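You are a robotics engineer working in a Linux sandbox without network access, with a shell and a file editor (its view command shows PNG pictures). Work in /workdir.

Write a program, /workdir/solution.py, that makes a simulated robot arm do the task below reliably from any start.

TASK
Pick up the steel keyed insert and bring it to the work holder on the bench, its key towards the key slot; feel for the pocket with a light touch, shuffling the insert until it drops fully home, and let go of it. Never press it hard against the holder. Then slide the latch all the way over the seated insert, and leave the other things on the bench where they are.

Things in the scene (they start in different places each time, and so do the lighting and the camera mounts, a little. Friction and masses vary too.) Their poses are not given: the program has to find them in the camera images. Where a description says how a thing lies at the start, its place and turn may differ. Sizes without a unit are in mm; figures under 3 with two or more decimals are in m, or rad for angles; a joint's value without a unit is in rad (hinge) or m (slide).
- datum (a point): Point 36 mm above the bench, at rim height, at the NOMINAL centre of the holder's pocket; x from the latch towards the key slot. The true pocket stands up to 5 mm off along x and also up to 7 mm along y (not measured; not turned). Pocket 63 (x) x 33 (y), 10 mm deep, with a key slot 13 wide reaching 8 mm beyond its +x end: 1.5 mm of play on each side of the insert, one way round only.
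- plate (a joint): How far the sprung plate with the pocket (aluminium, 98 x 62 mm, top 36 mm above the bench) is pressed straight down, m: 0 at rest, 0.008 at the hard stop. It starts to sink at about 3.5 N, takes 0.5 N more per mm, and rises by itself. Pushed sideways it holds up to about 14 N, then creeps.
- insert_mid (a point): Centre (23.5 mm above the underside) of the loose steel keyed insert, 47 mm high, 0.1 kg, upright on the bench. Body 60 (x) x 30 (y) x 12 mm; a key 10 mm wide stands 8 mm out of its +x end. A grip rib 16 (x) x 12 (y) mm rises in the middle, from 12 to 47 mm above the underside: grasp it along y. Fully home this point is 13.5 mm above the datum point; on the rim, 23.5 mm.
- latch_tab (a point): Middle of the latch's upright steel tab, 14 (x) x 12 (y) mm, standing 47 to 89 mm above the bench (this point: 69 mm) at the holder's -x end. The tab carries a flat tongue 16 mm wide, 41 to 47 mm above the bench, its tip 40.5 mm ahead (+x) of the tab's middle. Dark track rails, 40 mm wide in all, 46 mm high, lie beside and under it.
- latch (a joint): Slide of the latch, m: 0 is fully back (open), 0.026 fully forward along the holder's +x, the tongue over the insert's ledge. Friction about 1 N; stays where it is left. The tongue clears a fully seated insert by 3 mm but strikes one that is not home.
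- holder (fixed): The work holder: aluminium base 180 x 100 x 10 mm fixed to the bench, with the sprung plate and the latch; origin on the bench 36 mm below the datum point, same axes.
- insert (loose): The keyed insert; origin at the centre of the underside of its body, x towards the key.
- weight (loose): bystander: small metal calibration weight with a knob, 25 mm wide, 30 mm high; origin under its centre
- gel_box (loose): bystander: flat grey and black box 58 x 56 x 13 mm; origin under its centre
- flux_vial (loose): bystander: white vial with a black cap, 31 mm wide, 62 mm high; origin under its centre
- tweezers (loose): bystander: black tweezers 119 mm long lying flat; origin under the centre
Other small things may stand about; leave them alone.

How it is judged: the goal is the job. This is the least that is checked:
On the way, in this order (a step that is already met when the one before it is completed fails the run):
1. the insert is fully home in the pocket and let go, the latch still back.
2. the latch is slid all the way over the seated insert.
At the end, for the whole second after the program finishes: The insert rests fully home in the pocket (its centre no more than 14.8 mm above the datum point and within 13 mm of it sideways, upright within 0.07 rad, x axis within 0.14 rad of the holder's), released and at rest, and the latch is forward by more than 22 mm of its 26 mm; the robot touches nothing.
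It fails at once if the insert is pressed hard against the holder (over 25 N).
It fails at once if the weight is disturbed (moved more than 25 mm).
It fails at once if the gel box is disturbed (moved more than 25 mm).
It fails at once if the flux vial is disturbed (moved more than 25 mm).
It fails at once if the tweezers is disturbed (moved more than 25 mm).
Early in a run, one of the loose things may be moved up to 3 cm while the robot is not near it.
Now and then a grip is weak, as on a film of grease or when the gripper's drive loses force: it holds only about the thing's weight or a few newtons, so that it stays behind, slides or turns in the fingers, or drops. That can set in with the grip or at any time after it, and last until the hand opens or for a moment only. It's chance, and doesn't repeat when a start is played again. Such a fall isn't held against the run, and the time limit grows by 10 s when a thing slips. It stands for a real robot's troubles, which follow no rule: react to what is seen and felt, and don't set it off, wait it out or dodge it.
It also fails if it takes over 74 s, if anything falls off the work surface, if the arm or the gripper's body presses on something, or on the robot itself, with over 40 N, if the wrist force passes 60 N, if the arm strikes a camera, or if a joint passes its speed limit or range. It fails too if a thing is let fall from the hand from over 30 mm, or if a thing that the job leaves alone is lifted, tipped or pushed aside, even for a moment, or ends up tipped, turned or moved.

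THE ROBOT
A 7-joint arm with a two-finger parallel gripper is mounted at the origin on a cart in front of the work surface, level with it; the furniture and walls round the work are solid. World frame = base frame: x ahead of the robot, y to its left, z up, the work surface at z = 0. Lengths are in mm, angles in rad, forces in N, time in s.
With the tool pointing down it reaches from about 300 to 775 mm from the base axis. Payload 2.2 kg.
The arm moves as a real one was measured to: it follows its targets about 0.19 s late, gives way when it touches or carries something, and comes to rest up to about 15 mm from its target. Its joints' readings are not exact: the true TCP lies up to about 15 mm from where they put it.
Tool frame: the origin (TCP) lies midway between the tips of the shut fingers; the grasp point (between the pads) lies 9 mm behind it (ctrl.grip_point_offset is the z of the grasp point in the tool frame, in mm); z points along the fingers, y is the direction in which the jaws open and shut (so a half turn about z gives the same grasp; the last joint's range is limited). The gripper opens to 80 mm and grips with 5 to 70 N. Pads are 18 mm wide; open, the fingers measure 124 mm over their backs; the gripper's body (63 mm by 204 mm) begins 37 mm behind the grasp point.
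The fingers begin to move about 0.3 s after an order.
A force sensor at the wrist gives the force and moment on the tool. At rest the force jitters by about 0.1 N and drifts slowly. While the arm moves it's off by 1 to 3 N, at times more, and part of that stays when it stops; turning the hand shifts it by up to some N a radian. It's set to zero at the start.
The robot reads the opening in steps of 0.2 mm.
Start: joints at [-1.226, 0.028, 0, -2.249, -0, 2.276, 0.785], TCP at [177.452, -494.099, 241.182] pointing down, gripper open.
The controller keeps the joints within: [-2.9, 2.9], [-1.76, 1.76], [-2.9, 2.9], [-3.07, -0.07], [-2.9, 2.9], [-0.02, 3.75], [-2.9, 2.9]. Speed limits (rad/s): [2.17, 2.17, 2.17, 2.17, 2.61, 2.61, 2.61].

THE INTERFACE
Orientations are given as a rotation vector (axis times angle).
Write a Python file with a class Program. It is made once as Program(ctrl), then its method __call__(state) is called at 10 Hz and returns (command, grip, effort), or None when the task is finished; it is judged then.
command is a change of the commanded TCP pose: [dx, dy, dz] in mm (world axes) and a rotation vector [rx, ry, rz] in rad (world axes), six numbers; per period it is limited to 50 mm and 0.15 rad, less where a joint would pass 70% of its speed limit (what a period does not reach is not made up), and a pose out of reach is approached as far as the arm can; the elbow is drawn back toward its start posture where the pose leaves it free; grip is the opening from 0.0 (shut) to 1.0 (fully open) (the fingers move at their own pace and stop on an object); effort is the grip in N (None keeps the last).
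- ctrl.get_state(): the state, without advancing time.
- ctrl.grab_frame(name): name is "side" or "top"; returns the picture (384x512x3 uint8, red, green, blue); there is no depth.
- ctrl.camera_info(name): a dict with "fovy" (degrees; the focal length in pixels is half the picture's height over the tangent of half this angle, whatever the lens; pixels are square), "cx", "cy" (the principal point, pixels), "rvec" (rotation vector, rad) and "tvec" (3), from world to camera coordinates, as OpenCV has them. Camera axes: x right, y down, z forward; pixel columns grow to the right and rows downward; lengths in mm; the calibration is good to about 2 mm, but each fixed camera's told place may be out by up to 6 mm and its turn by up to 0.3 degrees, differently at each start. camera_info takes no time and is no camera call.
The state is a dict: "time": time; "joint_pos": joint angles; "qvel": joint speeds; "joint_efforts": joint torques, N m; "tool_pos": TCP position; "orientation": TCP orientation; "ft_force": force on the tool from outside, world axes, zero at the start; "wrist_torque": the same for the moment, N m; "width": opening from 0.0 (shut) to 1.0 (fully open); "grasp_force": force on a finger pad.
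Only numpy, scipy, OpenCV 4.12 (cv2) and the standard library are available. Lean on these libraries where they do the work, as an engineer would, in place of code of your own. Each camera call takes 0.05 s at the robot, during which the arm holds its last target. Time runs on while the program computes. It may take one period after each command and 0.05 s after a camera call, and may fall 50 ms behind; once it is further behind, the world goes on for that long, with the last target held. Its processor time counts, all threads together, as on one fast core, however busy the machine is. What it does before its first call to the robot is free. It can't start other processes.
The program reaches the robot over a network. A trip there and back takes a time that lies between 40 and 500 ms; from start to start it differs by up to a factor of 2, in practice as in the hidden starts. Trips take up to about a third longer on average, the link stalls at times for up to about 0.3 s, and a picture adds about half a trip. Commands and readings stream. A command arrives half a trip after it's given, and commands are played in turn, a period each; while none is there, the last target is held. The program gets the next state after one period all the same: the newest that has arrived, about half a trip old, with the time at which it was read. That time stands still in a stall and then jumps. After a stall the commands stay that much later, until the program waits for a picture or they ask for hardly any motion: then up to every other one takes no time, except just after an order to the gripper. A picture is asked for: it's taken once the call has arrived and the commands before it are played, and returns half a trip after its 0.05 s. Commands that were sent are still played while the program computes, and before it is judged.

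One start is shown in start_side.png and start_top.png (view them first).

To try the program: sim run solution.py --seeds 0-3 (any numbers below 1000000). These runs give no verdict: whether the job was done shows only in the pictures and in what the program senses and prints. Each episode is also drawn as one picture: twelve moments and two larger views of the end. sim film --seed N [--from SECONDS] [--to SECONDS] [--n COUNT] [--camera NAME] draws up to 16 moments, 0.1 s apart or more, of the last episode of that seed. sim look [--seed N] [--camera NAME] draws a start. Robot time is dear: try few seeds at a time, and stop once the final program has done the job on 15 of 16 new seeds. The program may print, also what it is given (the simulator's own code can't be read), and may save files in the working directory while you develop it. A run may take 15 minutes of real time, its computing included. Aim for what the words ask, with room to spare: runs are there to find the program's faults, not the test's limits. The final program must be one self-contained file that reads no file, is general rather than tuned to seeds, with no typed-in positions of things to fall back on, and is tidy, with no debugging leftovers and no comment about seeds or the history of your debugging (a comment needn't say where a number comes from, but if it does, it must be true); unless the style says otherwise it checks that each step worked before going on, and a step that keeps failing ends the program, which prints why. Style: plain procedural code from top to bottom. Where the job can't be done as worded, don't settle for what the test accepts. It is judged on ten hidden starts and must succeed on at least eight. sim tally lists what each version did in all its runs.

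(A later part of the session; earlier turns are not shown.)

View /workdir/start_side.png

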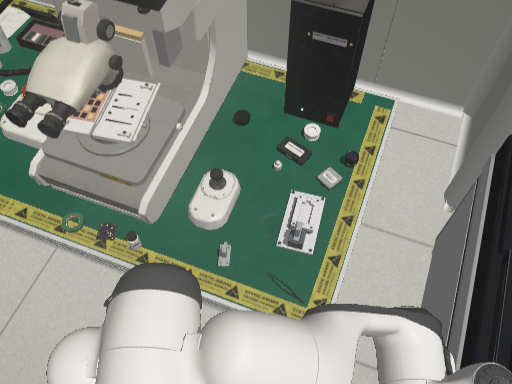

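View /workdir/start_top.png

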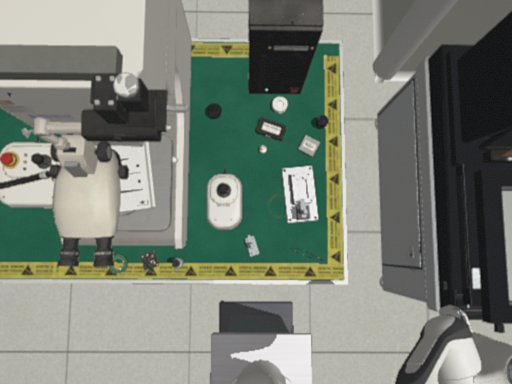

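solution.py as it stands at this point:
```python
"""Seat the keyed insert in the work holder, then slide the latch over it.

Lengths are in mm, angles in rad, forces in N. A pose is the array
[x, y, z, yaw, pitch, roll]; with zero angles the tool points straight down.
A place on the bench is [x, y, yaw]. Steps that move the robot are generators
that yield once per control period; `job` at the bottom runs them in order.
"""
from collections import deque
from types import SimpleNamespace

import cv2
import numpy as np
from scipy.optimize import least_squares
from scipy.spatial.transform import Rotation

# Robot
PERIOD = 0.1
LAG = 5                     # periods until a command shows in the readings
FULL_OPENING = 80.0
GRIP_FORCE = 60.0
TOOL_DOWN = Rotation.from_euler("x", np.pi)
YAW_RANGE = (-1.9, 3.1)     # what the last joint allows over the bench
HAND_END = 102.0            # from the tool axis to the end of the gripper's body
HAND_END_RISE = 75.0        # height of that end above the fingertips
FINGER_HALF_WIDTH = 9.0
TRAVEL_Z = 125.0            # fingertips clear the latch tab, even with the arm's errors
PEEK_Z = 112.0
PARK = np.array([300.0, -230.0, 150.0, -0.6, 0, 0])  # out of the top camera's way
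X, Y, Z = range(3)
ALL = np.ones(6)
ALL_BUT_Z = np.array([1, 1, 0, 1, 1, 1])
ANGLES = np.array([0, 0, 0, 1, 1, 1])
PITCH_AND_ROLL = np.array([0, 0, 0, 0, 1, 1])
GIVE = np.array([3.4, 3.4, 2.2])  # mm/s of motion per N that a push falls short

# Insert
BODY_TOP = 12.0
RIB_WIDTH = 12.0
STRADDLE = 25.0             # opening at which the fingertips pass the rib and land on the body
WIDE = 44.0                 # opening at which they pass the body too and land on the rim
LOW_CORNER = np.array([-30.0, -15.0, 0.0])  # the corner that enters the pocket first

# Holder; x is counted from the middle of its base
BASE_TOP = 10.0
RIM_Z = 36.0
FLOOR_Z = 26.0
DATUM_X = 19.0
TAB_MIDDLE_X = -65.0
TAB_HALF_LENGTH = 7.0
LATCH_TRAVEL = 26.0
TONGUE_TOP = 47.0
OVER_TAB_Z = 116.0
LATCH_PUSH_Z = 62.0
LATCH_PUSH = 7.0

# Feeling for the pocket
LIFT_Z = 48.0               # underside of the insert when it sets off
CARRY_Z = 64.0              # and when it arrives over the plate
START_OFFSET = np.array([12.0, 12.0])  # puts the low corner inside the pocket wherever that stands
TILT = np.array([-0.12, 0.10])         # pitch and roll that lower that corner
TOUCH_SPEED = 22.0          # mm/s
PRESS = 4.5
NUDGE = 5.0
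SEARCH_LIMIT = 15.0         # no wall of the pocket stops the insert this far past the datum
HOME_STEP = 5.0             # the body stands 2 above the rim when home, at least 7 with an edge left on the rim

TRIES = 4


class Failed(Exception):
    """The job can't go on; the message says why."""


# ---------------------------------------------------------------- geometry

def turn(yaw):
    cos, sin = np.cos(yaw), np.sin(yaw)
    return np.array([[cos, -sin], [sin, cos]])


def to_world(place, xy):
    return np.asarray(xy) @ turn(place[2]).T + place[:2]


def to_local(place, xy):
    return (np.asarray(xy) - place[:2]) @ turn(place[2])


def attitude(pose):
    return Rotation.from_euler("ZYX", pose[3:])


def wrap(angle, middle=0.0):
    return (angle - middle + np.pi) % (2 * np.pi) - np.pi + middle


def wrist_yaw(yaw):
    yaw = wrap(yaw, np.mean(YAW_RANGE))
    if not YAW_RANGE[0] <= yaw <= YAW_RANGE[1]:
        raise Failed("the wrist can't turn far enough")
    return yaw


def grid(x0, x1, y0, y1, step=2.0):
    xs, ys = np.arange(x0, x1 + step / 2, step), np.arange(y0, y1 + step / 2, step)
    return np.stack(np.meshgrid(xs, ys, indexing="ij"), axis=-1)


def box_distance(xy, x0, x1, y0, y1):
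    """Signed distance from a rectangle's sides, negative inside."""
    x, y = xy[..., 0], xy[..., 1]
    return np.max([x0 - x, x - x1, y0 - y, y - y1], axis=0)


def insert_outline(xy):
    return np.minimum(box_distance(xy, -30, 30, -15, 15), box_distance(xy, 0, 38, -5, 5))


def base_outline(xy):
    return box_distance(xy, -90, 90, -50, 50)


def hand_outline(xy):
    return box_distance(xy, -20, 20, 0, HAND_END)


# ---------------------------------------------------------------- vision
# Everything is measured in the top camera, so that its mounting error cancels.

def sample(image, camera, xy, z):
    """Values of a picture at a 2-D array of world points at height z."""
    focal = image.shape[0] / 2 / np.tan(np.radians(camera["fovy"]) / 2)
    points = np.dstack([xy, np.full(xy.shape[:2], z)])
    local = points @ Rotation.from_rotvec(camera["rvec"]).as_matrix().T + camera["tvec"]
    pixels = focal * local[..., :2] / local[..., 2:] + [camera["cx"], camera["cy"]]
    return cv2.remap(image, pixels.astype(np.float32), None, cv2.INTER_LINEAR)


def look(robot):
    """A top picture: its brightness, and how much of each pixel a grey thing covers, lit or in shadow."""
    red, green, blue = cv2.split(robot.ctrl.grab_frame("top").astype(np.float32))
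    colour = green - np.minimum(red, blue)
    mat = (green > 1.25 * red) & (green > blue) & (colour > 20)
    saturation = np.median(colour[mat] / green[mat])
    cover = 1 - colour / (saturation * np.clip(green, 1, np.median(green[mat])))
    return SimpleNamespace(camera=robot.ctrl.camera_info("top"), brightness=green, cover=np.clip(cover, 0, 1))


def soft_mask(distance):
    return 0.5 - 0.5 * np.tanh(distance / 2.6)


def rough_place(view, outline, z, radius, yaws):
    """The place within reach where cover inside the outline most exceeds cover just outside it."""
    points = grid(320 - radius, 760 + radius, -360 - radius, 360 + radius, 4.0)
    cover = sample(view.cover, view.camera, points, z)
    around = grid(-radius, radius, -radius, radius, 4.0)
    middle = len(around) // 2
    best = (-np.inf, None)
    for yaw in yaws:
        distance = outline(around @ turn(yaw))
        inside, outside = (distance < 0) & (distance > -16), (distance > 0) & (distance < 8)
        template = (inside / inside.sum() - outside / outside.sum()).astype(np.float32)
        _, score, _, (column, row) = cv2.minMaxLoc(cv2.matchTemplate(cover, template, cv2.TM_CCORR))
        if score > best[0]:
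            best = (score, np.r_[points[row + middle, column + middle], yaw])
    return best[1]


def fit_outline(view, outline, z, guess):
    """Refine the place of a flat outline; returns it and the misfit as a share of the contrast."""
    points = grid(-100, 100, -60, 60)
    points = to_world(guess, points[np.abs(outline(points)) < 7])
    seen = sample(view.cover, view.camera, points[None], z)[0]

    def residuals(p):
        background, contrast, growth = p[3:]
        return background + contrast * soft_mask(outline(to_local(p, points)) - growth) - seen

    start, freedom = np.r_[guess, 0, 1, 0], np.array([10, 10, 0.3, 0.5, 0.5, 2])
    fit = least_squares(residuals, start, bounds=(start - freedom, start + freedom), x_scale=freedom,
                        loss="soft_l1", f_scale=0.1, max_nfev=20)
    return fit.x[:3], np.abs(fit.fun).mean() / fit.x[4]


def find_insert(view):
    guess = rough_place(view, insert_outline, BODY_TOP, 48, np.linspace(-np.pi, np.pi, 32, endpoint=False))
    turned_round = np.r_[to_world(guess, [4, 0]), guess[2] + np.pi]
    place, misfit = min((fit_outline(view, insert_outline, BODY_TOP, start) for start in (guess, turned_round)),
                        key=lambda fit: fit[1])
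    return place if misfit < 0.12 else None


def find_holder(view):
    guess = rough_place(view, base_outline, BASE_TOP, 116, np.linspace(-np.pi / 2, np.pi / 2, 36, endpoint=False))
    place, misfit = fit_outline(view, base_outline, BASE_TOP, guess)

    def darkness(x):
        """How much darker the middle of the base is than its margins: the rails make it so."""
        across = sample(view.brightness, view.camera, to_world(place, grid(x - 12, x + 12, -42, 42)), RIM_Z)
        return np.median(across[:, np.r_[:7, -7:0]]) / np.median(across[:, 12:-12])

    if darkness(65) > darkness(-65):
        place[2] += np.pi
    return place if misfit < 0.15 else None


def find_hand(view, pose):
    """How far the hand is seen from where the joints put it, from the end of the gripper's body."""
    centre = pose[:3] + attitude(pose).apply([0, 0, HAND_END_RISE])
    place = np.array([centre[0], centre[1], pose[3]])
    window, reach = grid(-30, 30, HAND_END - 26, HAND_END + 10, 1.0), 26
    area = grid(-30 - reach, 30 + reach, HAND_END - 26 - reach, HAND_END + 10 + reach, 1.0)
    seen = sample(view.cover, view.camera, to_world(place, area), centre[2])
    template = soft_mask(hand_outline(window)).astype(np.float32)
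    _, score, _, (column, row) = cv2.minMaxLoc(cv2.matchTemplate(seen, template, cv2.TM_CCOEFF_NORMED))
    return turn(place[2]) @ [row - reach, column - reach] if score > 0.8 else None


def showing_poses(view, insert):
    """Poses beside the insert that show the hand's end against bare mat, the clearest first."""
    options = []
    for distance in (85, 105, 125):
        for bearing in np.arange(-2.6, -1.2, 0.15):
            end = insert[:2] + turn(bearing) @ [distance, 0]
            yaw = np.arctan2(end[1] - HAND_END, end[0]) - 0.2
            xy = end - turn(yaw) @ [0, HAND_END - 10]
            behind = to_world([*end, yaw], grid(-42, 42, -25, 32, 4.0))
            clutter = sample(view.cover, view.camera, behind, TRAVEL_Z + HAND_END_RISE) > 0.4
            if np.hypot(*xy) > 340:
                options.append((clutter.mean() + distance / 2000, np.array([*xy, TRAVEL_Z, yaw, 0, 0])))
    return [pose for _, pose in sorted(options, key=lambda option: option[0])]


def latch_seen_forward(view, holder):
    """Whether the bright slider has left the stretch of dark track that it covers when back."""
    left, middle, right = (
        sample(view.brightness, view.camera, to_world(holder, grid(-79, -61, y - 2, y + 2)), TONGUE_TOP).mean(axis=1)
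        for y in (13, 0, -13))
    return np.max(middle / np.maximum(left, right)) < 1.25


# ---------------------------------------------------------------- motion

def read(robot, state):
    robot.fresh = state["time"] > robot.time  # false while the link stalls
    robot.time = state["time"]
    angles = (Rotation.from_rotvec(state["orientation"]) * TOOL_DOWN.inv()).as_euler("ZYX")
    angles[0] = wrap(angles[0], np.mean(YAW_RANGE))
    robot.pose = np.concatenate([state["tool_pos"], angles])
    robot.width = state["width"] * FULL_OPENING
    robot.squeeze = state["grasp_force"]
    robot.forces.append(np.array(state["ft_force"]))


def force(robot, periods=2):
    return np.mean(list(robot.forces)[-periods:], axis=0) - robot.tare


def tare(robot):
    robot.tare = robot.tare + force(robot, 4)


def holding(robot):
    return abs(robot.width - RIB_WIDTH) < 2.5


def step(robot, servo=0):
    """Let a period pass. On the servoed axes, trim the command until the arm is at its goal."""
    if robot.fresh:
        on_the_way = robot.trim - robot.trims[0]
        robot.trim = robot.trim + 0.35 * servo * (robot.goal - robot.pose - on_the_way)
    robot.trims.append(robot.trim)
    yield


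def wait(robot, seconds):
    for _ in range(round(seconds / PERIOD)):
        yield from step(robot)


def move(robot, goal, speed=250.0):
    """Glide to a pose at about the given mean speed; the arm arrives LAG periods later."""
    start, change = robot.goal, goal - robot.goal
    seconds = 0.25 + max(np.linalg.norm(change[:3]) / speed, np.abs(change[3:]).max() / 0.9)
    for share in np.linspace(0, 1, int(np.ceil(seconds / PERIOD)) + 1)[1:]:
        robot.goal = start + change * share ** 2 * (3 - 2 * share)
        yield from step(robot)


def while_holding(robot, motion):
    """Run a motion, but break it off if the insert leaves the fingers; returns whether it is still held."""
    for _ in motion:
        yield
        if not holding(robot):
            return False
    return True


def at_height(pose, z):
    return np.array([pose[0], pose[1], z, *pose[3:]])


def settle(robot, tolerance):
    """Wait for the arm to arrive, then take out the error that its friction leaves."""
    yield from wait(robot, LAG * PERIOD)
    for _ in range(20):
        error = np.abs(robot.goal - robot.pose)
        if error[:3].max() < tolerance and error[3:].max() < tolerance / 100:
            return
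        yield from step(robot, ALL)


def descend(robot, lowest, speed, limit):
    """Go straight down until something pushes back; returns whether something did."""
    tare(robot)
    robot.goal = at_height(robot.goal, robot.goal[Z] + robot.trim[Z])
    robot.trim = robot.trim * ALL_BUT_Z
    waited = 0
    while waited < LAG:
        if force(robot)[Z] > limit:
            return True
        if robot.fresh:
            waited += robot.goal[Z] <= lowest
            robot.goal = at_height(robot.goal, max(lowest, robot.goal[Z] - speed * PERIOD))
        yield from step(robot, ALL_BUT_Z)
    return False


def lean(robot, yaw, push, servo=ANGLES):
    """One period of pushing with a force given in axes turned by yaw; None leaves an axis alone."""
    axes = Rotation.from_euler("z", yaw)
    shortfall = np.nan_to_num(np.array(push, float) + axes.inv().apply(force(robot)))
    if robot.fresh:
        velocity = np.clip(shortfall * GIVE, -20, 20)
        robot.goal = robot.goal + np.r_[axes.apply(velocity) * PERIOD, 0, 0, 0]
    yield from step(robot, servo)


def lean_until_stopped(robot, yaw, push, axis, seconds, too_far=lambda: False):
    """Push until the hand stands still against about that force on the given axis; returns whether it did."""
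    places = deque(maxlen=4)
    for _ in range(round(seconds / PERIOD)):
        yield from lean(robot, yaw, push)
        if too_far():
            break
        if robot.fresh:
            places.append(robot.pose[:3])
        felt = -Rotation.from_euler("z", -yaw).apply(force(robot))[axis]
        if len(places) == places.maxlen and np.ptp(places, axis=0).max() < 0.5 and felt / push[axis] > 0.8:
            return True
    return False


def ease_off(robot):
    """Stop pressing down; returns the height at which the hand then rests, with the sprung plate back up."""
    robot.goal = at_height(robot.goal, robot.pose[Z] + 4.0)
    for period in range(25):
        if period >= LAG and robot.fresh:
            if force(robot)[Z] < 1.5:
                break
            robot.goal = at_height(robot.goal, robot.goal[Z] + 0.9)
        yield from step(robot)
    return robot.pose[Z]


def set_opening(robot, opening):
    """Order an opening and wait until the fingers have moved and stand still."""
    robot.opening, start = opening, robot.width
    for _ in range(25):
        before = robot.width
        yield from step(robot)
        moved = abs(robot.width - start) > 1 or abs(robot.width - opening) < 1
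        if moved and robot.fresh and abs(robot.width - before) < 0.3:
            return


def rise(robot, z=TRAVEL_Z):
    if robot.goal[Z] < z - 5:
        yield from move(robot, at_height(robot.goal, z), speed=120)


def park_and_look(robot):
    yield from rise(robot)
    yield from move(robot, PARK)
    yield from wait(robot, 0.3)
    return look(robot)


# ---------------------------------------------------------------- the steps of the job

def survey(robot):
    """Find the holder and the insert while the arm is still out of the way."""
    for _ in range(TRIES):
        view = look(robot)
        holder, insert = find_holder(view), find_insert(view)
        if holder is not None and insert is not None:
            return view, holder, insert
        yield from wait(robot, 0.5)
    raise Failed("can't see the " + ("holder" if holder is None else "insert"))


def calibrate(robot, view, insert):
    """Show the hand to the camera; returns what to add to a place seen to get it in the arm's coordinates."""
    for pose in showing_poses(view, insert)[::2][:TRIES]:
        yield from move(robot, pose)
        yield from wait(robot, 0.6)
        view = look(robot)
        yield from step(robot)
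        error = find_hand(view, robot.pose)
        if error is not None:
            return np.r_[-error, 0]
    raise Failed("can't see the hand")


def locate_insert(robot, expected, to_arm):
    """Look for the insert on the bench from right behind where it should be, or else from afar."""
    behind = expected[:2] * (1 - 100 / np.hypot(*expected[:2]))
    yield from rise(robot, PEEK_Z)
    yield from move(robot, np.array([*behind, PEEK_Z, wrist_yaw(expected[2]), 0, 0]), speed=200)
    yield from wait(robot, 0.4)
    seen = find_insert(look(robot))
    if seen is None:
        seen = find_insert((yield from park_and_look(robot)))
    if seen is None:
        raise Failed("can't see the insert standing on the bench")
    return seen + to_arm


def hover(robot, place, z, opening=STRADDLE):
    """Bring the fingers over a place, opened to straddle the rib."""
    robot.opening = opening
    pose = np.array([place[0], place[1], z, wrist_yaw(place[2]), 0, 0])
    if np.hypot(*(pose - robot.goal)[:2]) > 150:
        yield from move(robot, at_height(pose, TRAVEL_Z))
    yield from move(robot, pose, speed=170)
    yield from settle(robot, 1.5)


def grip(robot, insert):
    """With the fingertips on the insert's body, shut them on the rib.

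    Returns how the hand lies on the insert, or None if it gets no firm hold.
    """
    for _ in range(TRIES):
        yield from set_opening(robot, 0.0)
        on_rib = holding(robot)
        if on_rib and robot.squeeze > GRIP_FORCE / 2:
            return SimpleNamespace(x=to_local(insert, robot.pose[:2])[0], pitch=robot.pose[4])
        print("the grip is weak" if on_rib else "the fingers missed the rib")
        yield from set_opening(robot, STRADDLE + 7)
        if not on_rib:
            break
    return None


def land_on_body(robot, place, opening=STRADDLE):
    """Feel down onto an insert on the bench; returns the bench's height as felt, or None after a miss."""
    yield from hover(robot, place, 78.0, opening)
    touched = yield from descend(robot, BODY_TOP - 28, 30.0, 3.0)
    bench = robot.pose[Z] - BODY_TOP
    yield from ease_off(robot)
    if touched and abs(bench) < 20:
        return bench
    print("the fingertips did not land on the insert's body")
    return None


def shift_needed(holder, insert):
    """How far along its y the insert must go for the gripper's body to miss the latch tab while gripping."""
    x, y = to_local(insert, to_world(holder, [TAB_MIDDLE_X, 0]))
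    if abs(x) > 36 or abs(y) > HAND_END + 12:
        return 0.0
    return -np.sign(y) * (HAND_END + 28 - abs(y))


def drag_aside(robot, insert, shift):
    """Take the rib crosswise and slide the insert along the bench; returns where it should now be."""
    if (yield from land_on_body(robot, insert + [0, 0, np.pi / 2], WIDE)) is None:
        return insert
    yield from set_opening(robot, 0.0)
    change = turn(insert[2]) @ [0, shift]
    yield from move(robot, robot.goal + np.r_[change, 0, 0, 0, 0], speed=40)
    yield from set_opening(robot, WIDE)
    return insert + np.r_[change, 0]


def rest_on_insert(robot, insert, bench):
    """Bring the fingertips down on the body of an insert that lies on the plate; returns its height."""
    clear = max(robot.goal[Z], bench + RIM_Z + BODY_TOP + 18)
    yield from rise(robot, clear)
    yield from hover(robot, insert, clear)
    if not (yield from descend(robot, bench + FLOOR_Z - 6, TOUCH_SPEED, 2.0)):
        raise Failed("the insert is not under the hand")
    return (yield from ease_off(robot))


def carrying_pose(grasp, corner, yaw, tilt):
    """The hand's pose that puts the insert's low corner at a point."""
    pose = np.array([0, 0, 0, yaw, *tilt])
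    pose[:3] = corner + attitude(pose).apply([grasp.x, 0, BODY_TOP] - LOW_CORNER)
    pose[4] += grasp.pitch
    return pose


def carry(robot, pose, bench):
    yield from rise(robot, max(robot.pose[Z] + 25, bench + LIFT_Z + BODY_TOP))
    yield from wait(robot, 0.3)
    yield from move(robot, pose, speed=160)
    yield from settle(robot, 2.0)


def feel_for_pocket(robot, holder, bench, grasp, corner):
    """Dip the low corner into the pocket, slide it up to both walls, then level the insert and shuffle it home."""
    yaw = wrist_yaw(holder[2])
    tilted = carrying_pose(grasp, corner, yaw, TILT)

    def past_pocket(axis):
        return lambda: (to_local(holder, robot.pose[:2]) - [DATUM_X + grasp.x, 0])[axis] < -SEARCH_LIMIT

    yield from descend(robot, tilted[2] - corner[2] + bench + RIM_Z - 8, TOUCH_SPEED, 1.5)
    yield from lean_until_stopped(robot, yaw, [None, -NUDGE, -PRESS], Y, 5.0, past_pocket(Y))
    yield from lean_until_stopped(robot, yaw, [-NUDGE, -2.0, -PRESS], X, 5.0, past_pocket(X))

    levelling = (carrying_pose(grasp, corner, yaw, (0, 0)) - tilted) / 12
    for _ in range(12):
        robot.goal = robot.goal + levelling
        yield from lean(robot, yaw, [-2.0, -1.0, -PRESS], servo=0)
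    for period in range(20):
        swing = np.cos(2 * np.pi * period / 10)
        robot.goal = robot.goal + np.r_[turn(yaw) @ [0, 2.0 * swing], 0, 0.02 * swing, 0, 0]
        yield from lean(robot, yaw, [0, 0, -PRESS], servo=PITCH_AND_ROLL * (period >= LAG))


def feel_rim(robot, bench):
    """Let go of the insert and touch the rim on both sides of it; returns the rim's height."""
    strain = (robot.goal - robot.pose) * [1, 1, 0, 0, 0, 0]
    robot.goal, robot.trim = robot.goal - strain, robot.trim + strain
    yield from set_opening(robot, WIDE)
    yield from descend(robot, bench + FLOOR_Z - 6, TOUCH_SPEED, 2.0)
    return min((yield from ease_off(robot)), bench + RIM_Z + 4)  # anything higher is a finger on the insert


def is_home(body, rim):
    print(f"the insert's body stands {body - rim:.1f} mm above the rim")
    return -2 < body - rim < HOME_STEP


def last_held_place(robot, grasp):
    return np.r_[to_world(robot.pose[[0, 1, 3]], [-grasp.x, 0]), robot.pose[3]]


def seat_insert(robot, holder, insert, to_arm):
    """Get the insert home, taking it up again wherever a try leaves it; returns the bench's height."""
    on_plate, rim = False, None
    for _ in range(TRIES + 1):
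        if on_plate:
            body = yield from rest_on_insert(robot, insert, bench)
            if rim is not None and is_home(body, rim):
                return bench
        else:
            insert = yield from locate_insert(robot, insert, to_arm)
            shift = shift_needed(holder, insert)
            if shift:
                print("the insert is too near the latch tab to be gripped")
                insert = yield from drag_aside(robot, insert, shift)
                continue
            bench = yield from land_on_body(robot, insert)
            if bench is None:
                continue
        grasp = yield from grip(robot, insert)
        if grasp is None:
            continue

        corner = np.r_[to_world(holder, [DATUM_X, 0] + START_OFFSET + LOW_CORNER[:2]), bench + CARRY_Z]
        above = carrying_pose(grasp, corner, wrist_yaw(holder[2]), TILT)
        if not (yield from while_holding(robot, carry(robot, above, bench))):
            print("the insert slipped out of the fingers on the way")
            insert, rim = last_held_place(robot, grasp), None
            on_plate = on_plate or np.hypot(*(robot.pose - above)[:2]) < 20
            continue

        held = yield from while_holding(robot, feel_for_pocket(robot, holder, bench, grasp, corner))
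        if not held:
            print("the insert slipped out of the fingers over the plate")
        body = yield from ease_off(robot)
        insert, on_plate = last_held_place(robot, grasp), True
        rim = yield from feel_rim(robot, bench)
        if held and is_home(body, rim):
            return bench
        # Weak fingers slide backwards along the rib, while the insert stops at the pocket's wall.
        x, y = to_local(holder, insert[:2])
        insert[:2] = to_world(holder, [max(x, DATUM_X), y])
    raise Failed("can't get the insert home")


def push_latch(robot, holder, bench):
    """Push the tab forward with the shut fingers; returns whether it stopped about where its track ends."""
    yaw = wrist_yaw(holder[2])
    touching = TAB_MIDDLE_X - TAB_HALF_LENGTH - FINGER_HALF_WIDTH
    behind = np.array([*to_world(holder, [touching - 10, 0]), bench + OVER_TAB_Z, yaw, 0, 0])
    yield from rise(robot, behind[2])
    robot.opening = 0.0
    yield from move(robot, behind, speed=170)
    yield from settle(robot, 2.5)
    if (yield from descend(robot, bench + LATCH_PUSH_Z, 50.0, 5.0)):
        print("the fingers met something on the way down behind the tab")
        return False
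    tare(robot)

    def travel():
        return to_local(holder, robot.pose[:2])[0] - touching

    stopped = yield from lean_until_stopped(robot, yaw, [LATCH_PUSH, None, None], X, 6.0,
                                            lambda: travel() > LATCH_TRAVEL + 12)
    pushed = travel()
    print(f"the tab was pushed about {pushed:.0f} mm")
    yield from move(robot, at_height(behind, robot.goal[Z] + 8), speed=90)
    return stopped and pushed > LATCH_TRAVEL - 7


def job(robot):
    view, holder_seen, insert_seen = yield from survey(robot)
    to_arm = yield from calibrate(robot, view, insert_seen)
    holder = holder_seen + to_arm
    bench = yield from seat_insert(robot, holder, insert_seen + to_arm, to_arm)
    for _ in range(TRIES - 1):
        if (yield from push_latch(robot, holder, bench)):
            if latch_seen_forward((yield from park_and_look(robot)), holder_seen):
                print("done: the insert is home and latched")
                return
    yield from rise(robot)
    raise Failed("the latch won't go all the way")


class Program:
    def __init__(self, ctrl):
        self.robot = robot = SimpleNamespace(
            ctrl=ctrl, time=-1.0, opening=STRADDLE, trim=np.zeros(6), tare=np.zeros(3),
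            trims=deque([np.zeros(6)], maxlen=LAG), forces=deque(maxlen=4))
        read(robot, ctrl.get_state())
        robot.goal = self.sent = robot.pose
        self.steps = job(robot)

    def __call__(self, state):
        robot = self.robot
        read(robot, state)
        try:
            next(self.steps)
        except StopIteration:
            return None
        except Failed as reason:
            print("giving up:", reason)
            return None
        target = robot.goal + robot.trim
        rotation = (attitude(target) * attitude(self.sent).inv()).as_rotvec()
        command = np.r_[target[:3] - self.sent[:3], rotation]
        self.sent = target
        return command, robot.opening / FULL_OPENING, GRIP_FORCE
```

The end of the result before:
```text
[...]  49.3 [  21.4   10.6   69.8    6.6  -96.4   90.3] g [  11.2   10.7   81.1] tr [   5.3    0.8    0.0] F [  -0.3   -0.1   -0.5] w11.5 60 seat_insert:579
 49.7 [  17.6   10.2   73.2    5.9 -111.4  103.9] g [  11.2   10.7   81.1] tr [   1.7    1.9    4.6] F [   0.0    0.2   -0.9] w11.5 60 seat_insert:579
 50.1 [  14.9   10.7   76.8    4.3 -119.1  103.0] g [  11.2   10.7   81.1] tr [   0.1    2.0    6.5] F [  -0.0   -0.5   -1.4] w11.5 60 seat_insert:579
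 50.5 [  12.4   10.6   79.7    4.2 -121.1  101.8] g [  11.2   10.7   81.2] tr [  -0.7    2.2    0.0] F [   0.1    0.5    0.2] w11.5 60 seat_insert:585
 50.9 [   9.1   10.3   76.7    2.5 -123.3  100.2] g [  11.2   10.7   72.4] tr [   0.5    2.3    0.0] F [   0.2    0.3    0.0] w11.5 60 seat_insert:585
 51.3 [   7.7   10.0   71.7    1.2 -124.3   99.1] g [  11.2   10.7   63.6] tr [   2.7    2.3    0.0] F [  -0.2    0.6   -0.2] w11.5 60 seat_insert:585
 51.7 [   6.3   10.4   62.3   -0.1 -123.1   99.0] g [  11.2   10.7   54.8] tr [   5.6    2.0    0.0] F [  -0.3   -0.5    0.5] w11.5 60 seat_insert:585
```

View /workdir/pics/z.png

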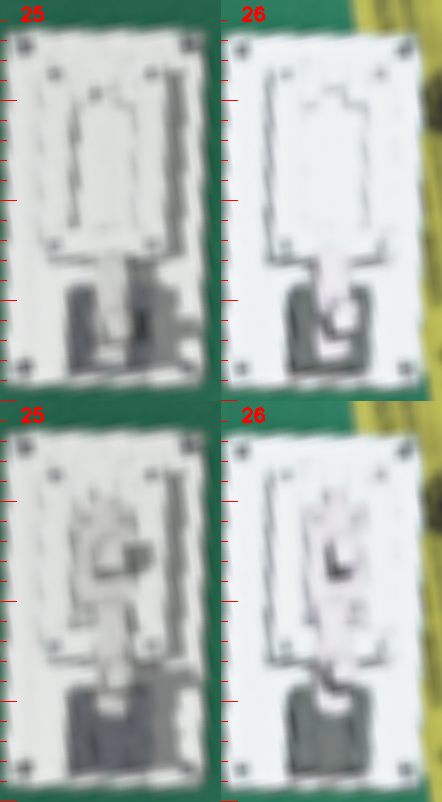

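```bash
cd /workdir; python3 - <<'E'
s=open('solution.py').read()
def rep(a,b):
    global s
    assert s.count(a)==1,a
    s=s.replace(a,b)
def between(a,b,new):
    global s
    s=s[:s.index(a)]+new+s[s.index(b):]
between('def rest_on_insert','def carrying_pose','''def rest_on_insert(robot, insert, bench):
    """Bring the fingertips down on the body of an insert that lies on the plate; returns its height."""
    for opening in (STRADDLE, WIDE - 5):
        clear = max(robot.goal[Z] + 8, bench + RIM_Z + BODY_TOP + 18)
        yield from rise(robot, clear)
        yield from hover(robot, insert, clear, opening)
        touched = yield from descend(robot, bench + FLOOR_Z - 6, TOUCH_SPEED, 2.0)
        height = yield from ease_off(robot)
        if touched and height < bench + RIM_Z + 2 * BODY_TOP:
            return height
    raise Failed("can't feel the insert on the plate")


''')
rep("for _ in range(TRIES + 1):","for _ in range(2 * TRIES):")
rep("(robot.pose - above)[:2]) < 20","(robot.pose - above)[:2]) < 28")
open('solution.py','w').write(s)
E
cat solution.py
```

```text
"""Seat the keyed insert in the work holder, then slide the latch over it.

Lengths are in mm, angles in rad, forces in N. A pose is the array
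[x, y, z, yaw, pitch, roll]; with zero angles the tool points straight down.
A place on the bench is [x, y, yaw]. Steps that move the robot are generators
that yield once per control period; `job` at the bottom runs them in order.
"""
from collections import deque
from types import SimpleNamespace

import cv2
import numpy as np
from scipy.optimize import least_squares
from scipy.spatial.transform import Rotation

# Robot
PERIOD = 0.1
LAG = 5                     # periods until a command shows in the readings
FULL_OPENING = 80.0
GRIP_FORCE = 60.0
TOOL_DOWN = Rotation.from_euler("x", np.pi)
YAW_RANGE = (-1.9, 3.1)     # what the last joint allows over the bench
HAND_END = 102.0            # from the tool axis to the end of the gripper's body
HAND_END_RISE = 75.0        # height of that end above the fingertips
FINGER_HALF_WIDTH = 9.0
TRAVEL_Z = 125.0            # fingertips clear the latch tab, even with the arm's errors
PEEK_Z = 112.0
PARK = np.array([300.0, -230.0, 150.0, -0.6, 0, 0])  # out of the top camera's way
X, Y, Z = range(3)
ALL = np.ones(6)
ALL_BUT_Z = np.array([1, 1, 0, 1, 1, 1])
ANGLES = np.array([0, 0, 0, 1, 1, 1])
PITCH_AND_ROLL = np.array([0, 0, 0, 0, 1, 1])
GIVE = np.array([3.4, 3.4, 2.2])  # mm/s of motion per N that a push falls short

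# Insert
BODY_TOP = 12.0
RIB_WIDTH = 12.0
STRADDLE = 25.0             # opening at which the fingertips pass the rib and land on the body
WIDE = 44.0                 # opening at which they pass the body too and land on the rim
LOW_CORNER = np.array([-30.0, -15.0, 0.0])  # the corner that enters the pocket first

# Holder; x is counted from the middle of its base
BASE_TOP = 10.0
RIM_Z = 36.0
FLOOR_Z = 26.0
DATUM_X = 19.0
TAB_MIDDLE_X = -65.0
TAB_HALF_LENGTH = 7.0
LATCH_TRAVEL = 26.0
TONGUE_TOP = 47.0
OVER_TAB_Z = 116.0
LATCH_PUSH_Z = 62.0
LATCH_PUSH = 7.0

# Feeling for the pocket
LIFT_Z = 48.0               # underside of the insert when it sets off
CARRY_Z = 64.0              # and when it arrives over the plate
START_OFFSET = np.array([12.0, 12.0])  # puts the low corner inside the pocket wherever that stands
TILT = np.array([-0.12, 0.10])         # pitch and roll that lower that corner
TOUCH_SPEED = 22.0          # mm/s
PRESS = 4.5
NUDGE = 5.0
SEARCH_LIMIT = 15.0         # no wall of the pocket stops the insert this far past the datum
HOME_STEP = 5.0             # the body stands 2 above the rim when home, at least 7 with an edge left on the rim

TRIES = 4


class Failed(Exception):
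    """The job can't go on; the message says why."""


# ---------------------------------------------------------------- geometry

def turn(yaw):
    cos, sin = np.cos(yaw), np.sin(yaw)
    return np.array([[cos, -sin], [sin, cos]])


def to_world(place, xy):
    return np.asarray(xy) @ turn(place[2]).T + place[:2]


def to_local(place, xy):
    return (np.asarray(xy) - place[:2]) @ turn(place[2])


def attitude(pose):
    return Rotation.from_euler("ZYX", pose[3:])


def wrap(angle, middle=0.0):
    return (angle - middle + np.pi) % (2 * np.pi) - np.pi + middle


def wrist_yaw(yaw):
    yaw = wrap(yaw, np.mean(YAW_RANGE))
    if not YAW_RANGE[0] <= yaw <= YAW_RANGE[1]:
        raise Failed("the wrist can't turn far enough")
    return yaw


def grid(x0, x1, y0, y1, step=2.0):
    xs, ys = np.arange(x0, x1 + step / 2, step), np.arange(y0, y1 + step / 2, step)
    return np.stack(np.meshgrid(xs, ys, indexing="ij"), axis=-1)


def box_distance(xy, x0, x1, y0, y1):
    """Signed distance from a rectangle's sides, negative inside."""
    x, y = xy[..., 0], xy[..., 1]
    return np.max([x0 - x, x - x1, y0 - y, y - y1], axis=0)


def insert_outline(xy):
    return np.minimum(box_distance(xy, -30, 30, -15, 15), box_distance(xy, 0, 38, -5, 5))


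def base_outline(xy):
    return box_distance(xy, -90, 90, -50, 50)


def hand_outline(xy):
    return box_distance(xy, -20, 20, 0, HAND_END)


# ---------------------------------------------------------------- vision
# Everything is measured in the top camera, so that its mounting error cancels.

def sample(image, camera, xy, z):
    """Values of a picture at a 2-D array of world points at height z."""
    focal = image.shape[0] / 2 / np.tan(np.radians(camera["fovy"]) / 2)
    points = np.dstack([xy, np.full(xy.shape[:2], z)])
    local = points @ Rotation.from_rotvec(camera["rvec"]).as_matrix().T + camera["tvec"]
    pixels = focal * local[..., :2] / local[..., 2:] + [camera["cx"], camera["cy"]]
    return cv2.remap(image, pixels.astype(np.float32), None, cv2.INTER_LINEAR)


def look(robot):
    """A top picture: its brightness, and how much of each pixel a grey thing covers, lit or in shadow."""
    red, green, blue = cv2.split(robot.ctrl.grab_frame("top").astype(np.float32))
    colour = green - np.minimum(red, blue)
    mat = (green > 1.25 * red) & (green > blue) & (colour > 20)
    saturation = np.median(colour[mat] / green[mat])
    cover = 1 - colour / (saturation * np.clip(green, 1, np.median(green[mat])))
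    return SimpleNamespace(camera=robot.ctrl.camera_info("top"), brightness=green, cover=np.clip(cover, 0, 1))


def soft_mask(distance):
    return 0.5 - 0.5 * np.tanh(distance / 2.6)


def rough_place(view, outline, z, radius, yaws):
    """The place within reach where cover inside the outline most exceeds cover just outside it."""
    points = grid(320 - radius, 760 + radius, -360 - radius, 360 + radius, 4.0)
    cover = sample(view.cover, view.camera, points, z)
    around = grid(-radius, radius, -radius, radius, 4.0)
    middle = len(around) // 2
    best = (-np.inf, None)
    for yaw in yaws:
        distance = outline(around @ turn(yaw))
        inside, outside = (distance < 0) & (distance > -16), (distance > 0) & (distance < 8)
        template = (inside / inside.sum() - outside / outside.sum()).astype(np.float32)
        _, score, _, (column, row) = cv2.minMaxLoc(cv2.matchTemplate(cover, template, cv2.TM_CCORR))
        if score > best[0]:
            best = (score, np.r_[points[row + middle, column + middle], yaw])
    return best[1]


def fit_outline(view, outline, z, guess):
    """Refine the place of a flat outline; returns it and the misfit as a share of the contrast."""
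    points = grid(-100, 100, -60, 60)
    points = to_world(guess, points[np.abs(outline(points)) < 7])
    seen = sample(view.cover, view.camera, points[None], z)[0]

    def residuals(p):
        background, contrast, growth = p[3:]
        return background + contrast * soft_mask(outline(to_local(p, points)) - growth) - seen

    start, freedom = np.r_[guess, 0, 1, 0], np.array([10, 10, 0.3, 0.5, 0.5, 2])
    fit = least_squares(residuals, start, bounds=(start - freedom, start + freedom), x_scale=freedom,
                        loss="soft_l1", f_scale=0.1, max_nfev=20)
    return fit.x[:3], np.abs(fit.fun).mean() / fit.x[4]


def find_insert(view):
    guess = rough_place(view, insert_outline, BODY_TOP, 48, np.linspace(-np.pi, np.pi, 32, endpoint=False))
    turned_round = np.r_[to_world(guess, [4, 0]), guess[2] + np.pi]
    place, misfit = min((fit_outline(view, insert_outline, BODY_TOP, start) for start in (guess, turned_round)),
                        key=lambda fit: fit[1])
    return place if misfit < 0.12 else None


def find_holder(view):
    guess = rough_place(view, base_outline, BASE_TOP, 116, np.linspace(-np.pi / 2, np.pi / 2, 36, endpoint=False))
    place, misfit = fit_outline(view, base_outline, BASE_TOP, guess)

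    def darkness(x):
        """How much darker the middle of the base is than its margins: the rails make it so."""
        across = sample(view.brightness, view.camera, to_world(place, grid(x - 12, x + 12, -42, 42)), RIM_Z)
        return np.median(across[:, np.r_[:7, -7:0]]) / np.median(across[:, 12:-12])

    if darkness(65) > darkness(-65):
        place[2] += np.pi
    return place if misfit < 0.15 else None


def find_hand(view, pose):
    """How far the hand is seen from where the joints put it, from the end of the gripper's body."""
    centre = pose[:3] + attitude(pose).apply([0, 0, HAND_END_RISE])
    place = np.array([centre[0], centre[1], pose[3]])
    window, reach = grid(-30, 30, HAND_END - 26, HAND_END + 10, 1.0), 26
    area = grid(-30 - reach, 30 + reach, HAND_END - 26 - reach, HAND_END + 10 + reach, 1.0)
    seen = sample(view.cover, view.camera, to_world(place, area), centre[2])
    template = soft_mask(hand_outline(window)).astype(np.float32)
    _, score, _, (column, row) = cv2.minMaxLoc(cv2.matchTemplate(seen, template, cv2.TM_CCOEFF_NORMED))
    return turn(place[2]) @ [row - reach, column - reach] if score > 0.8 else None


def showing_poses(view, insert):
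    """Poses beside the insert that show the hand's end against bare mat, the clearest first."""
    options = []
    for distance in (85, 105, 125):
        for bearing in np.arange(-2.6, -1.2, 0.15):
            end = insert[:2] + turn(bearing) @ [distance, 0]
            yaw = np.arctan2(end[1] - HAND_END, end[0]) - 0.2
            xy = end - turn(yaw) @ [0, HAND_END - 10]
            behind = to_world([*end, yaw], grid(-42, 42, -25, 32, 4.0))
            clutter = sample(view.cover, view.camera, behind, TRAVEL_Z + HAND_END_RISE) > 0.4
            if np.hypot(*xy) > 340:
                options.append((clutter.mean() + distance / 2000, np.array([*xy, TRAVEL_Z, yaw, 0, 0])))
    return [pose for _, pose in sorted(options, key=lambda option: option[0])]


def latch_seen_forward(view, holder):
    """Whether the bright slider has left the stretch of dark track that it covers when back."""
    left, middle, right = (
        sample(view.brightness, view.camera, to_world(holder, grid(-79, -61, y - 2, y + 2)), TONGUE_TOP).mean(axis=1)
        for y in (13, 0, -13))
    return np.max(middle / np.maximum(left, right)) < 1.25


# ---------------------------------------------------------------- motion

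def read(robot, state):
    robot.fresh = state["time"] > robot.time  # false while the link stalls
    robot.time = state["time"]
    angles = (Rotation.from_rotvec(state["orientation"]) * TOOL_DOWN.inv()).as_euler("ZYX")
    angles[0] = wrap(angles[0], np.mean(YAW_RANGE))
    robot.pose = np.concatenate([state["tool_pos"], angles])
    robot.width = state["width"] * FULL_OPENING
    robot.squeeze = state["grasp_force"]
    robot.forces.append(np.array(state["ft_force"]))


def force(robot, periods=2):
    return np.mean(list(robot.forces)[-periods:], axis=0) - robot.tare


def tare(robot):
    robot.tare = robot.tare + force(robot, 4)


def holding(robot):
    return abs(robot.width - RIB_WIDTH) < 2.5


def step(robot, servo=0):
    """Let a period pass. On the servoed axes, trim the command until the arm is at its goal."""
    if robot.fresh:
        on_the_way = robot.trim - robot.trims[0]
        robot.trim = robot.trim + 0.35 * servo * (robot.goal - robot.pose - on_the_way)
    robot.trims.append(robot.trim)
    yield


def wait(robot, seconds):
    for _ in range(round(seconds / PERIOD)):
        yield from step(robot)


def move(robot, goal, speed=250.0):
    """Glide to a pose at about the given mean speed; the arm arrives LAG periods later."""
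    start, change = robot.goal, goal - robot.goal
    seconds = 0.25 + max(np.linalg.norm(change[:3]) / speed, np.abs(change[3:]).max() / 0.9)
    for share in np.linspace(0, 1, int(np.ceil(seconds / PERIOD)) + 1)[1:]:
        robot.goal = start + change * share ** 2 * (3 - 2 * share)
        yield from step(robot)


def while_holding(robot, motion):
    """Run a motion, but break it off if the insert leaves the fingers; returns whether it is still held."""
    for _ in motion:
        yield
        if not holding(robot):
            return False
    return True


def at_height(pose, z):
    return np.array([pose[0], pose[1], z, *pose[3:]])


def settle(robot, tolerance):
    """Wait for the arm to arrive, then take out the error that its friction leaves."""
    yield from wait(robot, LAG * PERIOD)
    for _ in range(20):
        error = np.abs(robot.goal - robot.pose)
        if error[:3].max() < tolerance and error[3:].max() < tolerance / 100:
            return
        yield from step(robot, ALL)


def descend(robot, lowest, speed, limit):
    """Go straight down until something pushes back; returns whether something did."""
    tare(robot)
    robot.goal = at_height(robot.goal, robot.goal[Z] + robot.trim[Z])
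    robot.trim = robot.trim * ALL_BUT_Z
    waited = 0
    while waited < LAG:
        if force(robot)[Z] > limit:
            return True
        if robot.fresh:
            waited += robot.goal[Z] <= lowest
            robot.goal = at_height(robot.goal, max(lowest, robot.goal[Z] - speed * PERIOD))
        yield from step(robot, ALL_BUT_Z)
    return False


def lean(robot, yaw, push, servo=ANGLES):
    """One period of pushing with a force given in axes turned by yaw; None leaves an axis alone."""
    axes = Rotation.from_euler("z", yaw)
    shortfall = np.nan_to_num(np.array(push, float) + axes.inv().apply(force(robot)))
    if robot.fresh:
        velocity = np.clip(shortfall * GIVE, -20, 20)
        robot.goal = robot.goal + np.r_[axes.apply(velocity) * PERIOD, 0, 0, 0]
    yield from step(robot, servo)


def lean_until_stopped(robot, yaw, push, axis, seconds, too_far=lambda: False):
    """Push until the hand stands still against about that force on the given axis; returns whether it did."""
    places = deque(maxlen=4)
    for _ in range(round(seconds / PERIOD)):
        yield from lean(robot, yaw, push)
        if too_far():
            break
        if robot.fresh:
            places.append(robot.pose[:3])
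        felt = -Rotation.from_euler("z", -yaw).apply(force(robot))[axis]
        if len(places) == places.maxlen and np.ptp(places, axis=0).max() < 0.5 and felt / push[axis] > 0.8:
            return True
    return False


def ease_off(robot):
    """Stop pressing down; returns the height at which the hand then rests, with the sprung plate back up."""
    robot.goal = at_height(robot.goal, robot.pose[Z] + 4.0)
    for period in range(25):
        if period >= LAG and robot.fresh:
            if force(robot)[Z] < 1.5:
                break
            robot.goal = at_height(robot.goal, robot.goal[Z] + 0.9)
        yield from step(robot)
    return robot.pose[Z]


def set_opening(robot, opening):
    """Order an opening and wait until the fingers have moved and stand still."""
    robot.opening, start = opening, robot.width
    for _ in range(25):
        before = robot.width
        yield from step(robot)
        moved = abs(robot.width - start) > 1 or abs(robot.width - opening) < 1
        if moved and robot.fresh and abs(robot.width - before) < 0.3:
            return


def rise(robot, z=TRAVEL_Z):
    if robot.goal[Z] < z - 5:
        yield from move(robot, at_height(robot.goal, z), speed=120)


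def park_and_look(robot):
    yield from rise(robot)
    yield from move(robot, PARK)
    yield from wait(robot, 0.3)
    return look(robot)


# ---------------------------------------------------------------- the steps of the job

def survey(robot):
    """Find the holder and the insert while the arm is still out of the way."""
    for _ in range(TRIES):
        view = look(robot)
        holder, insert = find_holder(view), find_insert(view)
        if holder is not None and insert is not None:
            return view, holder, insert
        yield from wait(robot, 0.5)
    raise Failed("can't see the " + ("holder" if holder is None else "insert"))


def calibrate(robot, view, insert):
    """Show the hand to the camera; returns what to add to a place seen to get it in the arm's coordinates."""
    for pose in showing_poses(view, insert)[::2][:TRIES]:
        yield from move(robot, pose)
        yield from wait(robot, 0.6)
        view = look(robot)
        yield from step(robot)
        error = find_hand(view, robot.pose)
        if error is not None:
            return np.r_[-error, 0]
    raise Failed("can't see the hand")


def locate_insert(robot, expected, to_arm):
    """Look for the insert on the bench from right behind where it should be, or else from afar."""
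    behind = expected[:2] * (1 - 100 / np.hypot(*expected[:2]))
    yield from rise(robot, PEEK_Z)
    yield from move(robot, np.array([*behind, PEEK_Z, wrist_yaw(expected[2]), 0, 0]), speed=200)
    yield from wait(robot, 0.4)
    seen = find_insert(look(robot))
    if seen is None:
        seen = find_insert((yield from park_and_look(robot)))
    if seen is None:
        raise Failed("can't see the insert standing on the bench")
    return seen + to_arm


def hover(robot, place, z, opening=STRADDLE):
    """Bring the fingers over a place, opened to straddle the rib."""
    robot.opening = opening
    pose = np.array([place[0], place[1], z, wrist_yaw(place[2]), 0, 0])
    if np.hypot(*(pose - robot.goal)[:2]) > 150:
        yield from move(robot, at_height(pose, TRAVEL_Z))
    yield from move(robot, pose, speed=170)
    yield from settle(robot, 1.5)


def grip(robot, insert):
    """With the fingertips on the insert's body, shut them on the rib.

    Returns how the hand lies on the insert, or None if it gets no firm hold.
    """
    for _ in range(TRIES):
        yield from set_opening(robot, 0.0)
        on_rib = holding(robot)
        if on_rib and robot.squeeze > GRIP_FORCE / 2:
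            return SimpleNamespace(x=to_local(insert, robot.pose[:2])[0], pitch=robot.pose[4])
        print("the grip is weak" if on_rib else "the fingers missed the rib")
        yield from set_opening(robot, STRADDLE + 7)
        if not on_rib:
            break
    return None


def land_on_body(robot, place, opening=STRADDLE):
    """Feel down onto an insert on the bench; returns the bench's height as felt, or None after a miss."""
    yield from hover(robot, place, 78.0, opening)
    touched = yield from descend(robot, BODY_TOP - 28, 30.0, 3.0)
    bench = robot.pose[Z] - BODY_TOP
    yield from ease_off(robot)
    if touched and abs(bench) < 20:
        return bench
    print("the fingertips did not land on the insert's body")
    return None


def shift_needed(holder, insert):
    """How far along its y the insert must go for the gripper's body to miss the latch tab while gripping."""
    x, y = to_local(insert, to_world(holder, [TAB_MIDDLE_X, 0]))
    if abs(x) > 36 or abs(y) > HAND_END + 12:
        return 0.0
    return -np.sign(y) * (HAND_END + 28 - abs(y))


def drag_aside(robot, insert, shift):
    """Take the rib crosswise and slide the insert along the bench; returns where it should now be."""
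    if (yield from land_on_body(robot, insert + [0, 0, np.pi / 2], WIDE)) is None:
        return insert
    yield from set_opening(robot, 0.0)
    change = turn(insert[2]) @ [0, shift]
    yield from move(robot, robot.goal + np.r_[change, 0, 0, 0, 0], speed=40)
    yield from set_opening(robot, WIDE)
    return insert + np.r_[change, 0]


def rest_on_insert(robot, insert, bench):
    """Bring the fingertips down on the body of an insert that lies on the plate; returns its height."""
    for opening in (STRADDLE, WIDE - 5):
        clear = max(robot.goal[Z] + 8, bench + RIM_Z + BODY_TOP + 18)
        yield from rise(robot, clear)
        yield from hover(robot, insert, clear, opening)
        touched = yield from descend(robot, bench + FLOOR_Z - 6, TOUCH_SPEED, 2.0)
        height = yield from ease_off(robot)
        if touched and height < bench + RIM_Z + 2 * BODY_TOP:
            return height
    raise Failed("can't feel the insert on the plate")


def carrying_pose(grasp, corner, yaw, tilt):
    """The hand's pose that puts the insert's low corner at a point."""
    pose = np.array([0, 0, 0, yaw, *tilt])
    pose[:3] = corner + attitude(pose).apply([grasp.x, 0, BODY_TOP] - LOW_CORNER)
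    pose[4] += grasp.pitch
    return pose


def carry(robot, pose, bench):
    yield from rise(robot, max(robot.pose[Z] + 25, bench + LIFT_Z + BODY_TOP))
    yield from wait(robot, 0.3)
    yield from move(robot, pose, speed=160)
    yield from settle(robot, 2.0)


def feel_for_pocket(robot, holder, bench, grasp, corner):
    """Dip the low corner into the pocket, slide it up to both walls, then level the insert and shuffle it home."""
    yaw = wrist_yaw(holder[2])
    tilted = carrying_pose(grasp, corner, yaw, TILT)

    def past_pocket(axis):
        return lambda: (to_local(holder, robot.pose[:2]) - [DATUM_X + grasp.x, 0])[axis] < -SEARCH_LIMIT

    yield from descend(robot, tilted[2] - corner[2] + bench + RIM_Z - 8, TOUCH_SPEED, 1.5)
    yield from lean_until_stopped(robot, yaw, [None, -NUDGE, -PRESS], Y, 5.0, past_pocket(Y))
    yield from lean_until_stopped(robot, yaw, [-NUDGE, -2.0, -PRESS], X, 5.0, past_pocket(X))

    levelling = (carrying_pose(grasp, corner, yaw, (0, 0)) - tilted) / 12
    for _ in range(12):
        robot.goal = robot.goal + levelling
        yield from lean(robot, yaw, [-2.0, -1.0, -PRESS], servo=0)
    for period in range(20):
        swing = np.cos(2 * np.pi * period / 10)
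        robot.goal = robot.goal + np.r_[turn(yaw) @ [0, 2.0 * swing], 0, 0.02 * swing, 0, 0]
        yield from lean(robot, yaw, [0, 0, -PRESS], servo=PITCH_AND_ROLL * (period >= LAG))


def feel_rim(robot, bench):
    """Let go of the insert and touch the rim on both sides of it; returns the rim's height."""
    strain = (robot.goal - robot.pose) * [1, 1, 0, 0, 0, 0]
    robot.goal, robot.trim = robot.goal - strain, robot.trim + strain
    yield from set_opening(robot, WIDE)
    yield from descend(robot, bench + FLOOR_Z - 6, TOUCH_SPEED, 2.0)
    return min((yield from ease_off(robot)), bench + RIM_Z + 4)  # anything higher is a finger on the insert


def is_home(body, rim):
    print(f"the insert's body stands {body - rim:.1f} mm above the rim")
    return -2 < body - rim < HOME_STEP


def last_held_place(robot, grasp):
    return np.r_[to_world(robot.pose[[0, 1, 3]], [-grasp.x, 0]), robot.pose[3]]


def seat_insert(robot, holder, insert, to_arm):
    """Get the insert home, taking it up again wherever a try leaves it; returns the bench's height."""
    on_plate, rim = False, None
    for _ in range(2 * TRIES):
        if on_plate:
            body = yield from rest_on_insert(robot, insert, bench)
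            if rim is not None and is_home(body, rim):
                return bench
        else:
            insert = yield from locate_insert(robot, insert, to_arm)
            shift = shift_needed(holder, insert)
            if shift:
                print("the insert is too near the latch tab to be gripped")
                insert = yield from drag_aside(robot, insert, shift)
                continue
            bench = yield from land_on_body(robot, insert)
            if bench is None:
                continue
        grasp = yield from grip(robot, insert)
        if grasp is None:
            continue

        corner = np.r_[to_world(holder, [DATUM_X, 0] + START_OFFSET + LOW_CORNER[:2]), bench + CARRY_Z]
        above = carrying_pose(grasp, corner, wrist_yaw(holder[2]), TILT)
        if not (yield from while_holding(robot, carry(robot, above, bench))):
            print("the insert slipped out of the fingers on the way")
            insert, rim = last_held_place(robot, grasp), None
            on_plate = on_plate or np.hypot(*(robot.pose - above)[:2]) < 28
            continue

        held = yield from while_holding(robot, feel_for_pocket(robot, holder, bench, grasp, corner))
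        if not held:
            print("the insert slipped out of the fingers over the plate")
        body = yield from ease_off(robot)
        insert, on_plate = last_held_place(robot, grasp), True
        rim = yield from feel_rim(robot, bench)
        if held and is_home(body, rim):
            return bench
        # Weak fingers slide backwards along the rib, while the insert stops at the pocket's wall.
        x, y = to_local(holder, insert[:2])
        insert[:2] = to_world(holder, [max(x, DATUM_X), y])
    raise Failed("can't get the insert home")


def push_latch(robot, holder, bench):
    """Push the tab forward with the shut fingers; returns whether it stopped about where its track ends."""
    yaw = wrist_yaw(holder[2])
    touching = TAB_MIDDLE_X - TAB_HALF_LENGTH - FINGER_HALF_WIDTH
    behind = np.array([*to_world(holder, [touching - 10, 0]), bench + OVER_TAB_Z, yaw, 0, 0])
    yield from rise(robot, behind[2])
    robot.opening = 0.0
    yield from move(robot, behind, speed=170)
    yield from settle(robot, 2.5)
    if (yield from descend(robot, bench + LATCH_PUSH_Z, 50.0, 5.0)):
        print("the fingers met something on the way down behind the tab")
        return False
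    tare(robot)

    def travel():
        return to_local(holder, robot.pose[:2])[0] - touching

    stopped = yield from lean_until_stopped(robot, yaw, [LATCH_PUSH, None, None], X, 6.0,
                                            lambda: travel() > LATCH_TRAVEL + 12)
    pushed = travel()
    print(f"the tab was pushed about {pushed:.0f} mm")
    yield from move(robot, at_height(behind, robot.goal[Z] + 8), speed=90)
    return stopped and pushed > LATCH_TRAVEL - 7


def job(robot):
    view, holder_seen, insert_seen = yield from survey(robot)
    to_arm = yield from calibrate(robot, view, insert_seen)
    holder = holder_seen + to_arm
    bench = yield from seat_insert(robot, holder, insert_seen + to_arm, to_arm)
    for _ in range(TRIES - 1):
        if (yield from push_latch(robot, holder, bench)):
            if latch_seen_forward((yield from park_and_look(robot)), holder_seen):
                print("done: the insert is home and latched")
                return
    yield from rise(robot)
    raise Failed("the latch won't go all the way")


class Program:
    def __init__(self, ctrl):
        self.robot = robot = SimpleNamespace(
            ctrl=ctrl, time=-1.0, opening=STRADDLE, trim=np.zeros(6), tare=np.zeros(3),
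            trims=deque([np.zeros(6)], maxlen=LAG), forces=deque(maxlen=4))
        read(robot, ctrl.get_state())
        robot.goal = self.sent = robot.pose
        self.steps = job(robot)

    def __call__(self, state):
        robot = self.robot
        read(robot, state)
        try:
            next(self.steps)
        except StopIteration:
            return None
        except Failed as reason:
            print("giving up:", reason)
            return None
        target = robot.goal + robot.trim
        rotation = (attitude(target) * attitude(self.sent).inv()).as_rotvec()
        command = np.r_[target[:3] - self.sent[:3], rotation]
        self.sent = target
        return command, robot.opening / FULL_OPENING, GRIP_FORCE
```

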